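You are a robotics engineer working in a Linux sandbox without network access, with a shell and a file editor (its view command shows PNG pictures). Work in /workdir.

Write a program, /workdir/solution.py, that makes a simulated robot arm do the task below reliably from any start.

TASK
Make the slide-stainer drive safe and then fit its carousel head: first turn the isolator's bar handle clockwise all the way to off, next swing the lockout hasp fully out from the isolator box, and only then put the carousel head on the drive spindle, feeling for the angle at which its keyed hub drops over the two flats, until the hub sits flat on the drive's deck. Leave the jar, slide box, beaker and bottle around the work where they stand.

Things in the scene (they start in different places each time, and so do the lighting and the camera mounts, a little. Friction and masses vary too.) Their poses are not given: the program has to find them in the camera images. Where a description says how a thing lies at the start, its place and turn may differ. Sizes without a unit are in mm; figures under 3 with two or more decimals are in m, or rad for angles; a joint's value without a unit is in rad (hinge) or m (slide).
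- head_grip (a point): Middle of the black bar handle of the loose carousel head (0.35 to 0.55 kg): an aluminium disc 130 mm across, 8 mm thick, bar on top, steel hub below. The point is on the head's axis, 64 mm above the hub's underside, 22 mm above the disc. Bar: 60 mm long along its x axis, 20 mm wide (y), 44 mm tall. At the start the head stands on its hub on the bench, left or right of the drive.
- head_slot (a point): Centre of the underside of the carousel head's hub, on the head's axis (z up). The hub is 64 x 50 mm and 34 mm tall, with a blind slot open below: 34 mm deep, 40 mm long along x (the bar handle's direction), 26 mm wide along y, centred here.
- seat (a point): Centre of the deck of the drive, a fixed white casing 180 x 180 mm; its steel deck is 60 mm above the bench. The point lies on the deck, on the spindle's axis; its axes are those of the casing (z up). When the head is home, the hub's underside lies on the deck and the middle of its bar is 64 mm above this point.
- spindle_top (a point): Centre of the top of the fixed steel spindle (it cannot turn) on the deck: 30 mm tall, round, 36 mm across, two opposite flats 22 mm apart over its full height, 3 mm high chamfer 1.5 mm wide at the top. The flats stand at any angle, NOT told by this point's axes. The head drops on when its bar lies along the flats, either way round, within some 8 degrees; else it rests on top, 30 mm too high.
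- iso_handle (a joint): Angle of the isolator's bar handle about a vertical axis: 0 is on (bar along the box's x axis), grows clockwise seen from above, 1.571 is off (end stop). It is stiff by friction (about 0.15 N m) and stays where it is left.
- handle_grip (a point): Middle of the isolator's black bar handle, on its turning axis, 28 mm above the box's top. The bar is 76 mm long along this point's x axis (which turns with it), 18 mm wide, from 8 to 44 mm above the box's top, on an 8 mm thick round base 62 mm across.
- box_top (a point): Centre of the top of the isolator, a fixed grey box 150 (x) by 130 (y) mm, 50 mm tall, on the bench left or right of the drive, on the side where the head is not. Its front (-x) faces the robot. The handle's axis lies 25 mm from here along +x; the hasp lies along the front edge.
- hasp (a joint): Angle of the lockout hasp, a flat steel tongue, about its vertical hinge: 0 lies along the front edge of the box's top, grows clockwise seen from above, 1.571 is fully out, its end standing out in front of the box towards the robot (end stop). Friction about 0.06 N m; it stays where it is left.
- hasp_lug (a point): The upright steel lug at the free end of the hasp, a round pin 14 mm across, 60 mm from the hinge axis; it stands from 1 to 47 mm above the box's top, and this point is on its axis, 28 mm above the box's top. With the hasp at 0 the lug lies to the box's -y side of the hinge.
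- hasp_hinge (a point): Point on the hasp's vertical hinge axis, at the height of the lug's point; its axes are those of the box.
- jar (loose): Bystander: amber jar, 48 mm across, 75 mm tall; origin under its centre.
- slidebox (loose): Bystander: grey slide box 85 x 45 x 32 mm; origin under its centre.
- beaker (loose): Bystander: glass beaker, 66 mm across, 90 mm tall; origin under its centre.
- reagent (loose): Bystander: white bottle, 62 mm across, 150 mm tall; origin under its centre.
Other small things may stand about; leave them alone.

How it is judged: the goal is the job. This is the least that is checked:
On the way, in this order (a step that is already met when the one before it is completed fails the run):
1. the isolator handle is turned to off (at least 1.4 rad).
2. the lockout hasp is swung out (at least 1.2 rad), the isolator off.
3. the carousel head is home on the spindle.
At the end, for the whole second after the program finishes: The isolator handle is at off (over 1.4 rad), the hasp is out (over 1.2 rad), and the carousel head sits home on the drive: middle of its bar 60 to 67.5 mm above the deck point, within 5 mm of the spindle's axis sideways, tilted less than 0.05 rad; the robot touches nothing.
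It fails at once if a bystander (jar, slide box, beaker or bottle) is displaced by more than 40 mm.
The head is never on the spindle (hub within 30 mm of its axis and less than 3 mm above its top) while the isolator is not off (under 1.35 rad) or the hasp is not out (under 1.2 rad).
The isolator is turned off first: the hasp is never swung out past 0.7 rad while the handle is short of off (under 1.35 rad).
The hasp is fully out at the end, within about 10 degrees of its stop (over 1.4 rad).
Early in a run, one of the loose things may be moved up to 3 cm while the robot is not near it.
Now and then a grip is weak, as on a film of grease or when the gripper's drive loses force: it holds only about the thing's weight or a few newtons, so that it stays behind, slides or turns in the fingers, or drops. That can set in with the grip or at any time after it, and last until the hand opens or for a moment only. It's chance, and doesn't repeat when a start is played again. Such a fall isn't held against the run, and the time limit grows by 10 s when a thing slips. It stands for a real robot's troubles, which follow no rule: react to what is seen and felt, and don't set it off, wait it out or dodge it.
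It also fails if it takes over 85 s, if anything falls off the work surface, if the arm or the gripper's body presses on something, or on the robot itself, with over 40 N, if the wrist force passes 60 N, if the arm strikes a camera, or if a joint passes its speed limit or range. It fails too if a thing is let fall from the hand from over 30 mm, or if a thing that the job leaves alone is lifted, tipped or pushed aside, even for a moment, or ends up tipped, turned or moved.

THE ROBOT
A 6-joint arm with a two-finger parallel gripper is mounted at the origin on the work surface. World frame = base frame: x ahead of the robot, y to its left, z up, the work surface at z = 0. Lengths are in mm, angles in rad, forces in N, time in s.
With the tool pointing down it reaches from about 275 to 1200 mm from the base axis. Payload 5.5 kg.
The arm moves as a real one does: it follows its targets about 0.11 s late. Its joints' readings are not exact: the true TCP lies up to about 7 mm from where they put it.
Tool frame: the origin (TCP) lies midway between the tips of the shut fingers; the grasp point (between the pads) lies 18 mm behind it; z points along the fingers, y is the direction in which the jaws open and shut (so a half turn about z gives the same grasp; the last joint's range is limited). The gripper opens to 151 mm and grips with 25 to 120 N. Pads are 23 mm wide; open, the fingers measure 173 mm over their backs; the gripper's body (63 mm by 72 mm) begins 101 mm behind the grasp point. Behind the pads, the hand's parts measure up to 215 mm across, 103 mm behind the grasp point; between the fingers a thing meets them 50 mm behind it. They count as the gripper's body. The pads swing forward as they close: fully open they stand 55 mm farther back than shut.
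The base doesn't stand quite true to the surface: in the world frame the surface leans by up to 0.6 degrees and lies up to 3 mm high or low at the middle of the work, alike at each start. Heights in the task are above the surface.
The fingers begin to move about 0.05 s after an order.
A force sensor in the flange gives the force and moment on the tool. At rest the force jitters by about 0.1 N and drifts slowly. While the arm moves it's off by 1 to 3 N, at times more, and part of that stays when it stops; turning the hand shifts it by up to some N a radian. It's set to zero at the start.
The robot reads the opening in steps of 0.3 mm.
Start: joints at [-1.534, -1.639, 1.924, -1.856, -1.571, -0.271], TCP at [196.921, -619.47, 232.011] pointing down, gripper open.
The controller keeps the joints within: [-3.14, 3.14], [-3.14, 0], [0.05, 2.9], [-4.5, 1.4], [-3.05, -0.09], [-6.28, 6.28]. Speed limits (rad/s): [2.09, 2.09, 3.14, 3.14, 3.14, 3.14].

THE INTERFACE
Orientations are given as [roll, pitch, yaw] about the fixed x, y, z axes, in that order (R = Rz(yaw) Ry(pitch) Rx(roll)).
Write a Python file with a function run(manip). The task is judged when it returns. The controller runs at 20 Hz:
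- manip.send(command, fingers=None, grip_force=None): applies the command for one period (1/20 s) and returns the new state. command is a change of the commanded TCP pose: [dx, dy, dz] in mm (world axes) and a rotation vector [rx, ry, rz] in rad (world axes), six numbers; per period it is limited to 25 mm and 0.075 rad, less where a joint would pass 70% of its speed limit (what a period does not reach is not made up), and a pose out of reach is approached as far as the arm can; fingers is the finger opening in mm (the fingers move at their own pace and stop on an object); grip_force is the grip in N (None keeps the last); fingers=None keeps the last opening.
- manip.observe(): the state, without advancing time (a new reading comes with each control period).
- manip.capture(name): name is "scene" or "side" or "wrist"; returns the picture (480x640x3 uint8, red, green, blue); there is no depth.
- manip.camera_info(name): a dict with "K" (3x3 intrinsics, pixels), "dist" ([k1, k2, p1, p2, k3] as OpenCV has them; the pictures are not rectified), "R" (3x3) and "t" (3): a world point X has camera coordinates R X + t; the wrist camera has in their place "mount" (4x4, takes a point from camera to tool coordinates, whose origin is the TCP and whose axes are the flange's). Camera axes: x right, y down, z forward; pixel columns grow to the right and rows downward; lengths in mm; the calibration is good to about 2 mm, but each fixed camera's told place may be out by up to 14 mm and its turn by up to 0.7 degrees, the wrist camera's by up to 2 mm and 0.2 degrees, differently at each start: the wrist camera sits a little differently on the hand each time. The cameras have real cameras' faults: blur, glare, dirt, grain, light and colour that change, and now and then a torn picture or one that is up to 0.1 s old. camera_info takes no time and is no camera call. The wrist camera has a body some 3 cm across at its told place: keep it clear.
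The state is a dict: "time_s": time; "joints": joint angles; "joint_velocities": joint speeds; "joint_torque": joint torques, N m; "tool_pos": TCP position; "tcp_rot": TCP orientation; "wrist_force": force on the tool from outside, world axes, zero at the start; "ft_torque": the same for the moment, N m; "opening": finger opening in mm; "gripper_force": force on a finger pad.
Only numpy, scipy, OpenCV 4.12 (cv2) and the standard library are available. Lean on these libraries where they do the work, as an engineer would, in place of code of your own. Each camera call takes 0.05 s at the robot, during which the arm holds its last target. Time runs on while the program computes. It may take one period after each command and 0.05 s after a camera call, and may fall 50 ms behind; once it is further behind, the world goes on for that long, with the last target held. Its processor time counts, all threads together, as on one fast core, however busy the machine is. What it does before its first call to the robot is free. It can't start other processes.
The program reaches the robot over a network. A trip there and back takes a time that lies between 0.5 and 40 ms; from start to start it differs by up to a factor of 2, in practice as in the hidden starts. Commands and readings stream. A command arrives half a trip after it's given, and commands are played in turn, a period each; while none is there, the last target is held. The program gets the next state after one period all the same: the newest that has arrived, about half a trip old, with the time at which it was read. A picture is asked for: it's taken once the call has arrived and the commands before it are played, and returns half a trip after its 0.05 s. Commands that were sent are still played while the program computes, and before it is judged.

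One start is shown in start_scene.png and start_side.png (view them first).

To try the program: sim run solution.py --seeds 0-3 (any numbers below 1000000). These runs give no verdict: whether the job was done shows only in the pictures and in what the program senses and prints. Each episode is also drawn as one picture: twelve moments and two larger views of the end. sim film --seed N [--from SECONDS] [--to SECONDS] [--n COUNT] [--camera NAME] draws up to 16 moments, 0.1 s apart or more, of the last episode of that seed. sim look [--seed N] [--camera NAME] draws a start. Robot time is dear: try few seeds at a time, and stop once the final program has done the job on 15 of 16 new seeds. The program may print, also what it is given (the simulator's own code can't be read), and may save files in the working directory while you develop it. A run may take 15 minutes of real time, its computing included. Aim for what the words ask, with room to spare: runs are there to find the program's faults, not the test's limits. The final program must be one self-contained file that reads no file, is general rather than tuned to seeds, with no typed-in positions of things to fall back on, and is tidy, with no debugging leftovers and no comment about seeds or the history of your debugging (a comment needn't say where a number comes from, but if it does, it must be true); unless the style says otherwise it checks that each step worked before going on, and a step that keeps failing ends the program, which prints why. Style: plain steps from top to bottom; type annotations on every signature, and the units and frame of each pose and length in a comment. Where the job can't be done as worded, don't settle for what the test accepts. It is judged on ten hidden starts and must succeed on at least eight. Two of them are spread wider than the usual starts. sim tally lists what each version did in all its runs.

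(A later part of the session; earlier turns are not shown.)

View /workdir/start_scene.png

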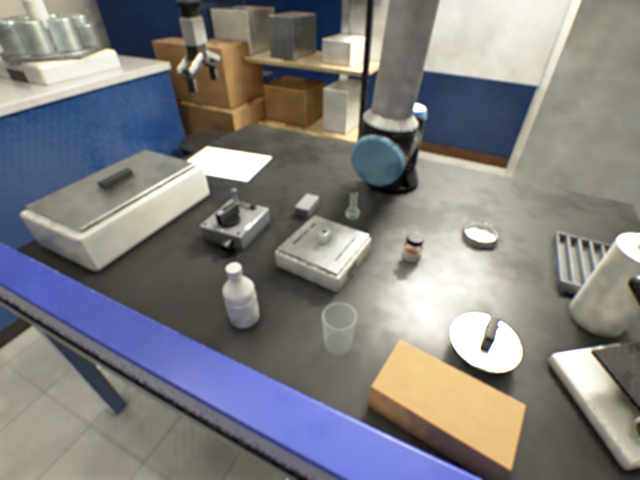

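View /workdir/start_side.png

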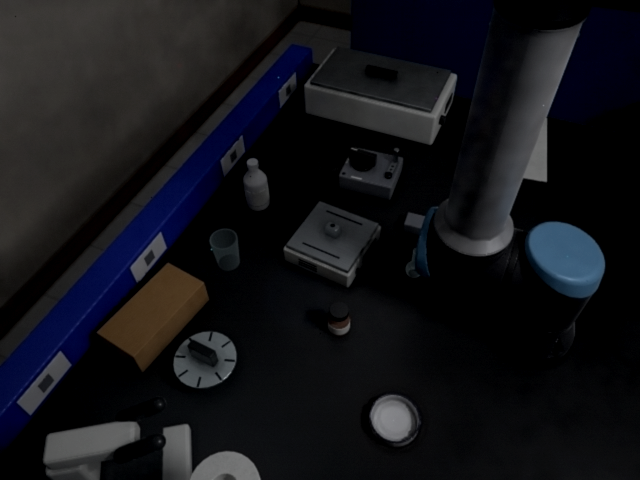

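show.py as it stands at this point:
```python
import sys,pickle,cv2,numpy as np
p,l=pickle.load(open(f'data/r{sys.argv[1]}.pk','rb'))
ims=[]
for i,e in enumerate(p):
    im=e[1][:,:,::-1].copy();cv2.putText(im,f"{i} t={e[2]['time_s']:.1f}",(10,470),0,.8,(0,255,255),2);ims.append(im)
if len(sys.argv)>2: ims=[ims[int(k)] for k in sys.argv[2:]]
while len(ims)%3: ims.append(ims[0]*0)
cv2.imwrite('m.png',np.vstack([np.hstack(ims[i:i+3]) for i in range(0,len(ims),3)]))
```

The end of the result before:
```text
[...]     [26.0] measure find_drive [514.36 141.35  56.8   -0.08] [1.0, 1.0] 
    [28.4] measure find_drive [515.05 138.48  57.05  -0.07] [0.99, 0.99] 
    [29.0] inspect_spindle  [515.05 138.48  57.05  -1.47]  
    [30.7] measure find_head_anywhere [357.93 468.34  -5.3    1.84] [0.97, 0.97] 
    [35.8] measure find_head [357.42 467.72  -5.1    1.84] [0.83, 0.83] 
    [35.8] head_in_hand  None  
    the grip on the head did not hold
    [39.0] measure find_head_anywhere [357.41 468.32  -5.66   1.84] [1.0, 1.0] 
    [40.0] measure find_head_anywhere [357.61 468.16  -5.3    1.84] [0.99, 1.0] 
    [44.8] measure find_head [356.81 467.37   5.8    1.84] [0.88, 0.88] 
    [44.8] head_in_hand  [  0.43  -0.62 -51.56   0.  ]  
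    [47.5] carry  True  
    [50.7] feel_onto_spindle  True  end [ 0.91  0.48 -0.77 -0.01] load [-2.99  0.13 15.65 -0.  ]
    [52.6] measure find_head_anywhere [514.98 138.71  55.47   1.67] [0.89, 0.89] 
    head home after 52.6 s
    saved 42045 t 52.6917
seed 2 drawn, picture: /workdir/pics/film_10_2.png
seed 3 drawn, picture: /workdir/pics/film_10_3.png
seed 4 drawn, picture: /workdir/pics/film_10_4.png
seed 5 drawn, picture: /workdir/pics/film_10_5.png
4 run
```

View /workdir/pics/film_10_5.png

```bash
cd /workdir; cat > lg.py <<'E'
import sys,pickle,numpy as np
np.set_printoptions(precision=2,suppress=True,linewidth=170)
p,l=pickle.load(open(f'data/r{sys.argv[1]}.pk','rb'))
a,b=float(sys.argv[2]),float(sys.argv[3]);k=int(sys.argv[4]) if len(sys.argv)>4 else 1
for c,f,g,s in l[::k]:
    if a<=s['time_s']<=b: print(round(s['time_s'],2),c[[0,1,2,5]],f,s['tool_pos'],round(s['tcp_rot'][2],3),s['wrist_force'],s['ft_torque'],round(s['opening'],1),round(s['gripper_force'],1))
E
python3 lg.py 42045 33.8 37 1; echo; python3 lg.py 42045 7 14 3; python3 show.py 42045
```

View /workdir/m.png

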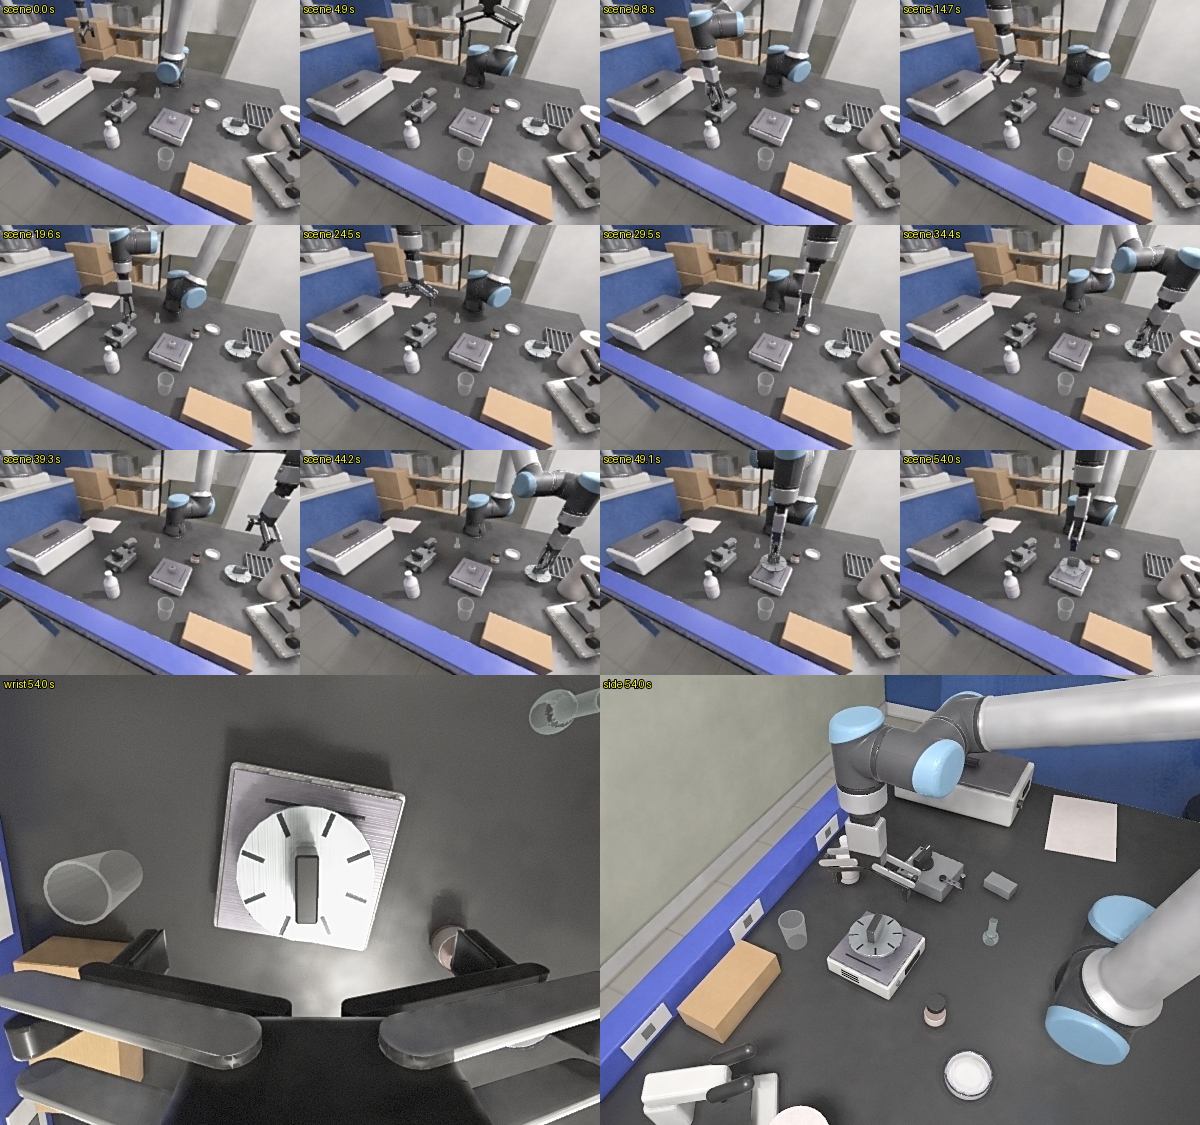

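```text
33.81 [ 0.    0.   -2.15  0.  ] 46.0 [357.92 468.33  55.98] -1.304 [ 0.16 -0.8   0.53] [ 0.02 -0.05 -0.01] 46.0 0.0
33.86 [ 0.    0.   -2.15  0.  ] 46.0 [357.92 468.37  53.87] -1.304 [ 0.11 -0.25  0.6 ] [ 0.03 -0.05 -0.02] 46.0 0.0
33.91 [ 0.    0.   -1.61  0.  ] 46.0 [357.9  468.34  51.69] -1.304 [ 0.24 -0.46  0.61] [ 0.05 -0.04 -0.01] 46.0 0.0
33.96 [ 0.    0.   -1.08  0.  ] 46.0 [357.88 468.34  49.66] -1.304 [ 0.52 -0.43  0.4 ] [ 0.03 -0.05 -0.01] 46.0 0.0
34.01 [ 0.    0.   -0.54  0.  ] 46.0 [357.86 468.3   48.01] -1.304 [ 0.08 -0.14  0.67] [ 0.05 -0.03 -0.01] 46.0 0.0
34.06 [0. 0. 0. 0.] 46.0 [357.84 468.28  46.76] -1.304 [0.37 0.19 0.77] [ 0.04 -0.03  0.01] 46.0 0.0
34.11 [0. 0. 0. 0.] 46.0 [357.84 468.28  46.09] -1.304 [ 0.5  -0.17  0.21] [ 0.05 -0.03 -0.02] 46.0 0.0
34.16 [0. 0. 0. 0.] 46.0 [357.84 468.27  45.78] -1.304 [0.48 0.13 0.58] [ 0.04 -0.06 -0.01] 46.0 0.0
34.21 [0. 0. 0. 0.] 46.0 [357.89 468.32  45.7 ] -1.304 [ 0.57 -0.08  0.4 ] [ 0.02 -0.05 -0.03] 46.0 0.0
34.26 [0. 0. 0. 0.] 46.0 [357.92 468.32  45.7 ] -1.304 [ 0.6  -0.05  0.57] [ 0.03 -0.04 -0.01] 46.0 0.0
34.31 [0. 0. 0. 0.] 46.0 [357.92 468.33  45.69] -1.304 [0.43 0.11 0.53] [ 0.03 -0.04 -0.03] 46.0 0.0
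34.36 [0. 0. 0. 0.] 46.0 [357.94 468.33  45.7 ] -1.304 [ 0.44 -0.13  0.53] [ 0.03 -0.05 -0.01] 46.0 0.0
34.41 [-0. -0. -0.  0.] 0.0 [357.91 468.34  45.68] -1.304 [ 0.64 -0.06  0.74] [ 0.04 -0.04 -0.02] 46.0 0.0
34.46 [ 0. -0.  0.  0.] 0.0 [357.95 468.34  45.7 ] -1.304 [0.75 0.01 0.1 ] [ 0.05 -0.04 -0.03] 41.1 0.0
34.51 [ 0.  0. -0.  0.] 0.0 [357.9  468.34  45.67] -1.304 [0.42 0.19 0.59] [ 0.03 -0.05 -0.01] 32.9 0.0
34.56 [-0.  0.  0.  0.] 0.0 [357.92 468.34  45.68] -1.304 [ 0.98 -0.02  0.62] [ 0.04 -0.05 -0.01] 25.0 0.0
34.61 [0. 0. 0. 0.] 0.0 [358.03 468.4   45.85] -1.304 [ 0.92  0.57 13.67] [ 0.07 -0.01  0.  ] 18.2 60.0
34.66 [0.01 0.01 0.2  0.  ] 0.0 [358.38 468.68  46.21] -1.304 [0.3  0.11 6.18] [ 0.05  0.03 -0.01] 17.4 80.5
34.71 [-0.    0.    0.05  0.  ] 0.0 [358.38 468.66  46.21] -1.304 [0.91 1.15 3.39] [ 0.38 -0.33  0.01] 17.4 80.4
34.76 [0. 0. 0. 0.] 0.0 [358.31 468.6   46.2 ] -1.304 [1.29 0.34 3.23] [ 0.22 -0.45 -0.01] 17.4 80.1
34.81 [0. 0. 0. 0.] 0.0 [358.28 468.59  46.23] -1.304 [1.03 0.53 2.21] [ 0.3  -0.41 -0.01] 17.4 80.0
34.86 [0. 0. 0. 0.] 0.0 [358.08 468.47  46.07] -1.304 [ 0.11  0.03 -0.41] [ 0.1  -0.18 -0.01] 19.3 21.0
34.91 [-0.  0. -0.  0.] 0.0 [358.04 468.44  46.01] -1.304 [0.63 0.15 0.33] [ 0.19 -0.33 -0.  ] 19.6 15.0
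34.96 [ 0.  0. -0.  0.] 0.0 [358.04 468.43  46.04] -1.304 [0.83 0.13 0.3 ] [ 0.22 -0.33  0.  ] 19.6 14.1
35.01 [ 0.  0. -0.  0.] 0.0 [358.02 468.41  45.99] -1.304 [ 0.8   0.13 -0.18] [ 0.2  -0.34  0.  ] 19.6 14.0
35.06 [ 0.  0. -0.  0.] 0.0 [358.04 468.43  46.02] -1.304 [0.85 0.35 0.15] [ 0.21 -0.33 -0.  ] 19.6 14.0
35.11 [ 0.  0. -0.  0.] 0.0 [358.04 468.4   46.02] -1.304 [0.73 0.43 0.2 ] [ 0.22 -0.33 -0.01] 19.6 14.0
35.16 [0.   0.   2.94 0.  ] 0.0 [358.01 468.4   46.03] -1.304 [ 1.16  0.46 -0.64] [ 0.26 -0.4  -0.01] 19.6 14.0
35.21 [0.   0.   5.87 0.  ] 0.0 [357.82 468.25  46.66] -1.304 [ 0.87 -0.17 -2.6 ] [ 0.12 -0.3  -0.01] 19.6 13.7
35.26 [0.   0.   2.94 0.  ] 0.0 [357.63 468.08  49.1 ] -1.304 [ 0.81 -0.82 -1.9 ] [ 0.02 -0.21 -0.02] 19.6 12.6
35.31 [0. 0. 0. 0.] 0.0 [357.73 468.17  52.81] -1.304 [ 0.25 -0.38 -0.51] [-0.05  0.13 -0.02] 19.6 11.3
35.36 [0. 0. 0. 0.] 0.0 [357.95 468.38  55.67] -1.304 [-0.21 -0.2   0.08] [-0.03  0.13  0.01] 19.6 10.2
35.41 [0. 0. 0. 0.] 0.0 [357.98 468.46  56.98] -1.304 [ 0.14  0.49 -0.21] [-0.04  0.13 -0.01] 19.6 9.8
35.46 [0. 0. 0. 0.] 0.0 [357.96 468.41  57.47] -1.304 [-0.11  0.02 -1.12] [ 0.03  0.07 -0.  ] 19.3 12.4
35.51 [0. 0. 0. 0.] 0.0 [357.94 468.4   57.61] -1.304 [ 0.33  0.25 -1.12] [ 0.11 -0.04 -0.  ] 19.3 13.7
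35.56 [0. 0. 0. 0.] 0.0 [357.92 468.37  57.65] -1.304 [ 0.26  0.08 -1.13] [ 0.17 -0.11 -0.  ] 19.3 13.9
35.61 [0. 0. 0. 0.] 0.0 [357.94 468.35  57.66] -1.304 [ 0.48  0.43 -1.35] [ 0.19 -0.14  0.  ] 19.3 13.9
35.73 [0. 0. 0. 0.] 0.0 [357.9  468.38  57.65] -1.304 [ 0.52  0.38 -1.07] [ 0.2  -0.13 -0.01] 19.3 13.9
35.77 [0. 0. 0. 0.] 0.0 [357.88 468.33  57.62] -1.304 [ 0.48  0.4  -1.17] [ 0.2  -0.15 -0.01] 19.3 13.9
35.89 [0. 0. 0. 0.] 0.0 [357.89 468.38  57.67] -1.304 [ 0.18  0.39 -1.16] [ 0.21 -0.12 -0.01] 19.3 13.9
35.94 [0. 0. 0. 0.] 0.0 [357.88 468.35  57.62] -1.304 [ 0.12  0.56 -1.08] [ 0.2  -0.14  0.01] 19.3 13.9
35.99 [0. 0. 0. 0.] 0.0 [357.89 468.37  57.66] -1.304 [ 0.48  0.54 -1.46] [ 0.2  -0.12  0.01] 19.3 13.9
36.04 [0. 0. 0. 0.] 0.0 [357.88 468.36  57.64] -1.304 [ 0.39  0.78 -1.4 ] [ 0.2  -0.13  0.01] 19.3 13.9
36.09 [ 0.    0.   -0.38  0.  ] 0.0 [357.89 468.35  57.64] -1.304 [ 0.37  0.34 -0.94] [ 0.17 -0.12  0.01] 19.3 13.9
36.14 [ 0.    0.   -0.75  0.  ] 0.0 [357.95 468.38  57.61] -1.304 [-0.41 -0.22  1.3 ] [-0.08  0.16  0.  ] 19.3 14.3
36.19 [ 0.    0.   -0.75  0.  ] 0.0 [357.99 468.42  57.32] -1.304 [-0.38 -0.33  1.  ] [-0.06  0.26 -0.01] 19.3 14.4
36.24 [ 0.    0.   -0.75  0.  ] 0.0 [357.96 468.4   56.75] -1.304 [-0.59 -0.25  1.65] [-0.04  0.23 -0.  ] 19.3 14.7
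36.29 [ 0.    0.   -0.75  0.  ] 0.0 [357.97 468.43  56.08] -1.304 [-0.42 -0.    1.45] [-0.02  0.21 -0.  ] 19.3 15.0
36.34 [ 0.    0.   -0.75  0.  ] 0.0 [357.92 468.4   55.34] -1.304 [-0.47 -0.05  1.86] [-0.04  0.2  -0.  ] 19.3 15.4
36.39 [ 0.    0.   -0.75  0.  ] 0.0 [357.94 468.43  54.6 ] -1.304 [-0.16 -0.35  2.11] [-0.05  0.21  0.  ] 19.3 15.8
36.44 [ 0.    0.   -0.75  0.  ] 0.0 [357.98 468.41  53.88] -1.304 [-0.54 -0.18  2.03] [-0.05  0.2  -0.03] 19.3 16.2
36.49 [ 0.    0.   -0.75  0.  ] 0.0 [357.94 468.4   53.09] -1.304 [-0.14 -0.15  2.02] [-0.05  0.19 -0.  ] 19.3 16.6
36.54 [ 0.    0.   -0.75  0.  ] 0.0 [357.98 468.42  52.37] -1.304 [-0.19 -0.85  2.22] [-0.08  0.2  -0.04] 19.3 17.0
36.59 [ 0.    0.   -0.75  0.  ] 0.0 [357.95 468.41  51.62] -1.304 [-0.46 -0.64  2.27] [-0.07  0.22 -0.02] 19.3 17.5
36.64 [ 0.    0.   -0.75  0.  ] 0.0 [357.93 468.41  50.86] -1.304 [-0.49 -0.26  1.57] [-0.03  0.16 -0.01] 19.6 14.5
36.69 [ 0.    0.   -0.75  0.  ] 0.0 [357.95 468.43  50.09] -1.304 [-0.14 -0.64  1.63] [-0.03  0.13 -0.02] 19.6 14.0
36.74 [ 0.    0.   -0.75  0.  ] 0.0 [357.98 468.41  49.37] -1.304 [-0.71 -0.48  1.82] [-0.02  0.12 -0.01] 19.6 14.0
36.79 [ 0.    0.   -0.75  0.  ] 0.0 [357.99 468.41  48.62] -1.304 [-0.35 -0.39  1.83] [-0.04  0.12 -0.01] 19.6 14.0
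36.84 [ 0.    0.   -0.75  0.  ] 0.0 [357.97 468.4   47.85] -1.304 [-0.77 -0.45  1.92] [-0.03  0.12 -0.01] 19.6 14.0
36.89 [ 0.    0.   -0.38  0.  ] 0.0 [357.96 468.4   47.09] -1.304 [-0.71 -0.61  1.54] [-0.02  0.13 -0.  ] 19.6 14.0
36.94 [0. 0. 0. 0.] 46.0 [357.95 468.4   46.44] -1.304 [-0.15 -0.71  1.5 ] [-0.    0.05 -0.  ] 19.6 14.0
36.99 [0. 0. 0. 0.] 46.0 [357.93 468.36  46.01] -1.304 [-0.08 -0.37 -0.1 ] [-0.    0.01 -0.  ] 24.8 0.0

7.08 [ 1.94 -0.32  0.   -0.  ] 46.0 [ 531.2  -185.51  195.1 ] -0.191 [-1.15 -2.42 -0.11] [-0.16 -0.12  0.1 ] 91.4 0.0
7.22 [0. 0. 0. 0.] 46.0 [ 539.12 -186.76  194.96] -0.203 [-1.4  -2.34 -0.26] [-0.14  0.02  0.12] 65.8 0.0
7.38 [0. 0. 0. 0.] 46.0 [ 539.76 -186.84  194.94] -0.204 [-2.01 -2.3   0.16] [-0.13  0.12  0.13] 46.2 0.0
7.53 [ 0.    0.   -8.11  0.  ] 46.0 [ 540.07 -187.05  192.06] -0.204 [-2.12 -2.33  2.34] [-0.1   0.11  0.1 ] 46.0 0.0
7.67 [  0.     0.   -16.23   0.  ] 46.0 [ 540.4  -187.25  169.96] -0.204 [-1.87 -2.13  2.23] [-0.1   0.11  0.11] 46.0 0.0
7.83 [ 0.    0.   -8.11  0.  ] 46.0 [ 539.98 -186.96  129.61] -0.204 [-1.45 -2.37 -1.46] [-0.11  0.08  0.1 ] 46.0 0.0
7.97 [0. 0. 0. 0.] 46.0 [ 539.38 -186.56  103.08] -0.204 [-0.82 -1.82 -1.39] [-0.11  0.06  0.09] 46.0 0.0
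8.12 [0. 0. 0. 0.] 46.0 [ 539.52 -186.68   97.66] -0.204 [-1.53 -1.94  0.09] [-0.08  0.11  0.09] 46.0 0.0
8.28 [0. 0. 0. 0.] 46.0 [ 539.78 -186.85   97.63] -0.204 [-1.74 -1.72  0.54] [-0.1   0.1   0.09] 46.0 0.0
8.43 [ 0.    0.   -0.43  0.  ] 46.0 [ 539.79 -186.81   97.61] -0.204 [-1.54 -1.89  0.05] [-0.09  0.11  0.1 ] 46.0 0.0
8.57 [ 0.   0.  -1.7  0. ] 46.0 [ 539.84 -186.89   96.39] -0.204 [-1.15 -1.7   0.82] [-0.09  0.1   0.08] 46.0 0.0
8.72 [ 0.   0.  -1.7  0. ] 46.0 [ 539.84 -186.88   92.17] -0.204 [-0.98 -2.13  0.16] [-0.1   0.1   0.09] 46.0 0.0
8.88 [ 0.   0.  -1.7  0. ] 46.0 [ 539.81 -186.83   87.08] -0.204 [-1.26 -2.06  0.89] [-0.13  0.09  0.08] 46.0 0.0
9.03 [ 0.   0.  -1.7  0. ] 46.0 [ 539.77 -186.84   81.95] -0.204 [-1.77 -1.88  0.67] [-0.09  0.11  0.09] 46.0 0.0
9.18 [ 0.   0.  -1.7  0. ] 46.0 [ 539.78 -186.84   76.85] -0.204 [-1.3  -1.87  0.71] [-0.09  0.09  0.08] 46.0 0.0
9.32 [ 0.   0.  -1.7  0. ] 46.0 [ 539.77 -186.82   71.73] -0.204 [-0.89 -1.85  1.06] [-0.1   0.09  0.1 ] 46.0 0.0
9.47 [ 0.    0.   -0.85  0.  ] 46.0 [ 539.78 -186.83   66.78] -0.204 [-1.84 -2.31  0.36] [-0.1   0.09  0.1 ] 46.0 0.0
9.62 [0. 0. 0. 0.] 46.0 [ 539.7  -186.8    63.92] -0.204 [-1.27 -1.94  0.34] [-0.09  0.09  0.08] 46.0 0.0
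9.78 [0. 0. 0. 0.] 46.0 [ 539.76 -186.83   63.59] -0.204 [-1.65 -1.95  0.6 ] [-0.09  0.09  0.09] 46.0 0.0
9.93 [ 0.  0. -0.  0.] 0.0 [ 539.8  -186.82   63.61] -0.204 [-1.24 -1.79  0.71] [-0.09  0.09  0.08] 46.0 0.0
10.07 [ 0. -0. -0.  0.] 0.0 [ 539.81 -186.86   63.62] -0.204 [-1.39 -2.39  0.68] [-0.1   0.08  0.08] 25.0 0.0
10.22 [-0.05  0.11  0.16  0.  ] 0.0 [ 539.92 -186.44   63.93] -0.204 [-2.86  3.03  6.05] [1.76 0.67 0.15] 16.6 34.2
10.38 [ 0.04 -0.   -0.05  0.  ] 0.0 [ 539.83 -186.24   64.07] -0.204 [ 2.51 -3.17 -5.6 ] [-0.53 -1.4   0.18] 16.6 34.9
10.53 [ 0.02 -0.   -0.03 -0.04] 0.0 [ 539.91 -186.28   64.04] -0.217 [-0.56 -2.43 -1.19] [-0.32 -0.44  0.27] 16.6 35.4
10.68 [-0.   -0.   -0.   -0.04] 0.0 [ 539.87 -186.5    64.02] -0.328 [-2.36 -3.78  0.05] [-0.95  0.41  0.26] 16.6 35.7
10.82 [-0.01 -0.02 -0.01 -0.04] 0.0 [ 539.79 -186.7    64.03] -0.461 [-3.19 -5.67 -0.57] [-1.88  0.89  0.27] 16.6 35.6
10.97 [-0.04 -0.06 -0.01 -0.04] 0.0 [ 539.63 -186.97   64.01] -0.596 [-4.81 -7.35  0.03] [-2.61  1.56  0.27] 16.6 35.7
11.12 [-0.05 -0.07  0.   -0.04] 0.0 [ 539.46 -187.26   63.98] -0.731 [-6.19 -8.57  0.35] [-2.96  2.18  0.25] 16.6 35.8
11.28 [-0.07 -0.09  0.01 -0.04] 0.0 [ 539.24 -187.52   64.  ] -0.866 [-7.   -7.71  1.37] [-2.91  2.6   0.26] 16.6 36.0
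11.43 [-0.09 -0.07  0.02 -0.04] 0.0 [ 538.96 -187.73   63.99] -1.001 [-8.32 -7.63  3.03] [-2.72  2.9   0.24] 16.6 36.1
11.57 [-0.09 -0.07  0.01 -0.04] 0.0 [ 538.69 -187.91   64.01] -1.136 [-7.52 -7.26  1.83] [-2.61  2.9   0.23] 16.6 35.9
11.72 [-0.08 -0.07  0.02 -0.04] 0.0 [ 538.36 -188.06   64.01] -1.271 [-8.33 -6.73  1.99] [-2.41  3.05  0.24] 16.6 35.9
11.88 [-0.09 -0.06  0.03 -0.04] 0.0 [ 538.08 -188.19   64.04] -1.406 [-8.11 -6.72  3.32] [-2.03  3.31  0.21] 16.6 36.0
12.03 [-0.08 -0.04  0.03 -0.01] 0.0 [ 537.7  -188.23   63.99] -1.541 [-8.56 -4.83  3.15] [-1.69  3.42  0.18] 16.6 36.0
12.18 [-0.05 -0.03  0.01 -0.01] 0.0 [ 537.47 -188.23   64.02] -1.609 [-6.2  -4.75  0.62] [-1.56  2.66  0.17] 16.6 35.7
12.32 [-0.03 -0.02 -0.01 -0.01] 0.0 [ 537.36 -188.27   64.05] -1.637 [-5.62 -4.15 -0.21] [-1.4   2.22  0.16] 16.6 35.5
12.47 [-0.01 -0.01 -0.   -0.01] 0.0 [ 537.3  -188.27   64.02] -1.661 [-4.94 -3.28  0.33] [-1.16  2.19  0.16] 16.6 35.6
12.62 [-0.03 -0.01 -0.   -0.01] 0.0 [ 537.24 -188.27   64.01] -1.685 [-5.43 -3.55  1.24] [-1.01  2.28  0.15] 16.6 35.6
12.78 [-0.02 -0.01  0.   -0.01] 0.0 [ 537.19 -188.28   64.04] -1.709 [-5.26 -3.06  1.28] [-0.93  2.22  0.5 ] 16.6 35.8
12.93 [0. 0. 0. 0.] 46.0 [ 537.16 -188.28   64.06] -1.725 [-4.58 -2.75  0.97] [-0.91  2.11  0.93] 16.6 38.0
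13.07 [0. 0. 0. 0.] 46.0 [ 537.7  -188.19   64.27] -1.718 [1.61 0.14 0.36] [ 0.   -0.1  -0.03] 37.5 0.0
13.22 [0.   0.   5.33 0.  ] 46.0 [ 537.57 -188.07   64.91] -1.717 [ 1.5  -0.03 -1.52] [-0.01 -0.11 -0.04] 46.0 0.0
13.38 [ 0.    0.   13.34  0.  ] 46.0 [ 537.29 -187.86   79.  ] -1.717 [ 1.01  0.43 -2.46] [-0.01 -0.07 -0.02] 46.0 0.0
13.53 [ 0.  0. 16.  0.] 46.0 [ 537.49 -188.05  116.5 ] -1.717 [ 1.08 -0.57 -1.47] [-0.01 -0.06 -0.04] 46.0 0.0
13.68 [0. 0. 8. 0.] 46.0 [ 538.29 -188.58  163.18] -1.717 [ 0.89 -0.48  1.18] [-0.02 -0.06 -0.03] 46.0 0.0
13.82 [0. 0. 0. 0.] 151.0 [ 538.28 -188.58  189.67] -1.717 [1.28 0.13 1.15] [ 0.01 -0.04 -0.02] 46.0 0.0
13.97 [0. 0. 0. 0.] 151.0 [ 537.95 -188.34  194.94] -1.717 [ 1.17 -0.08  0.15] [ 0.   -0.06 -0.03] 66.9 0.0
```

```text
read_image /workdir/m.png failed: ret.returncode=1, ret.stderr=b'convert: the picture is 1920x4320 pixels; each side may be at most 4096\n'
```

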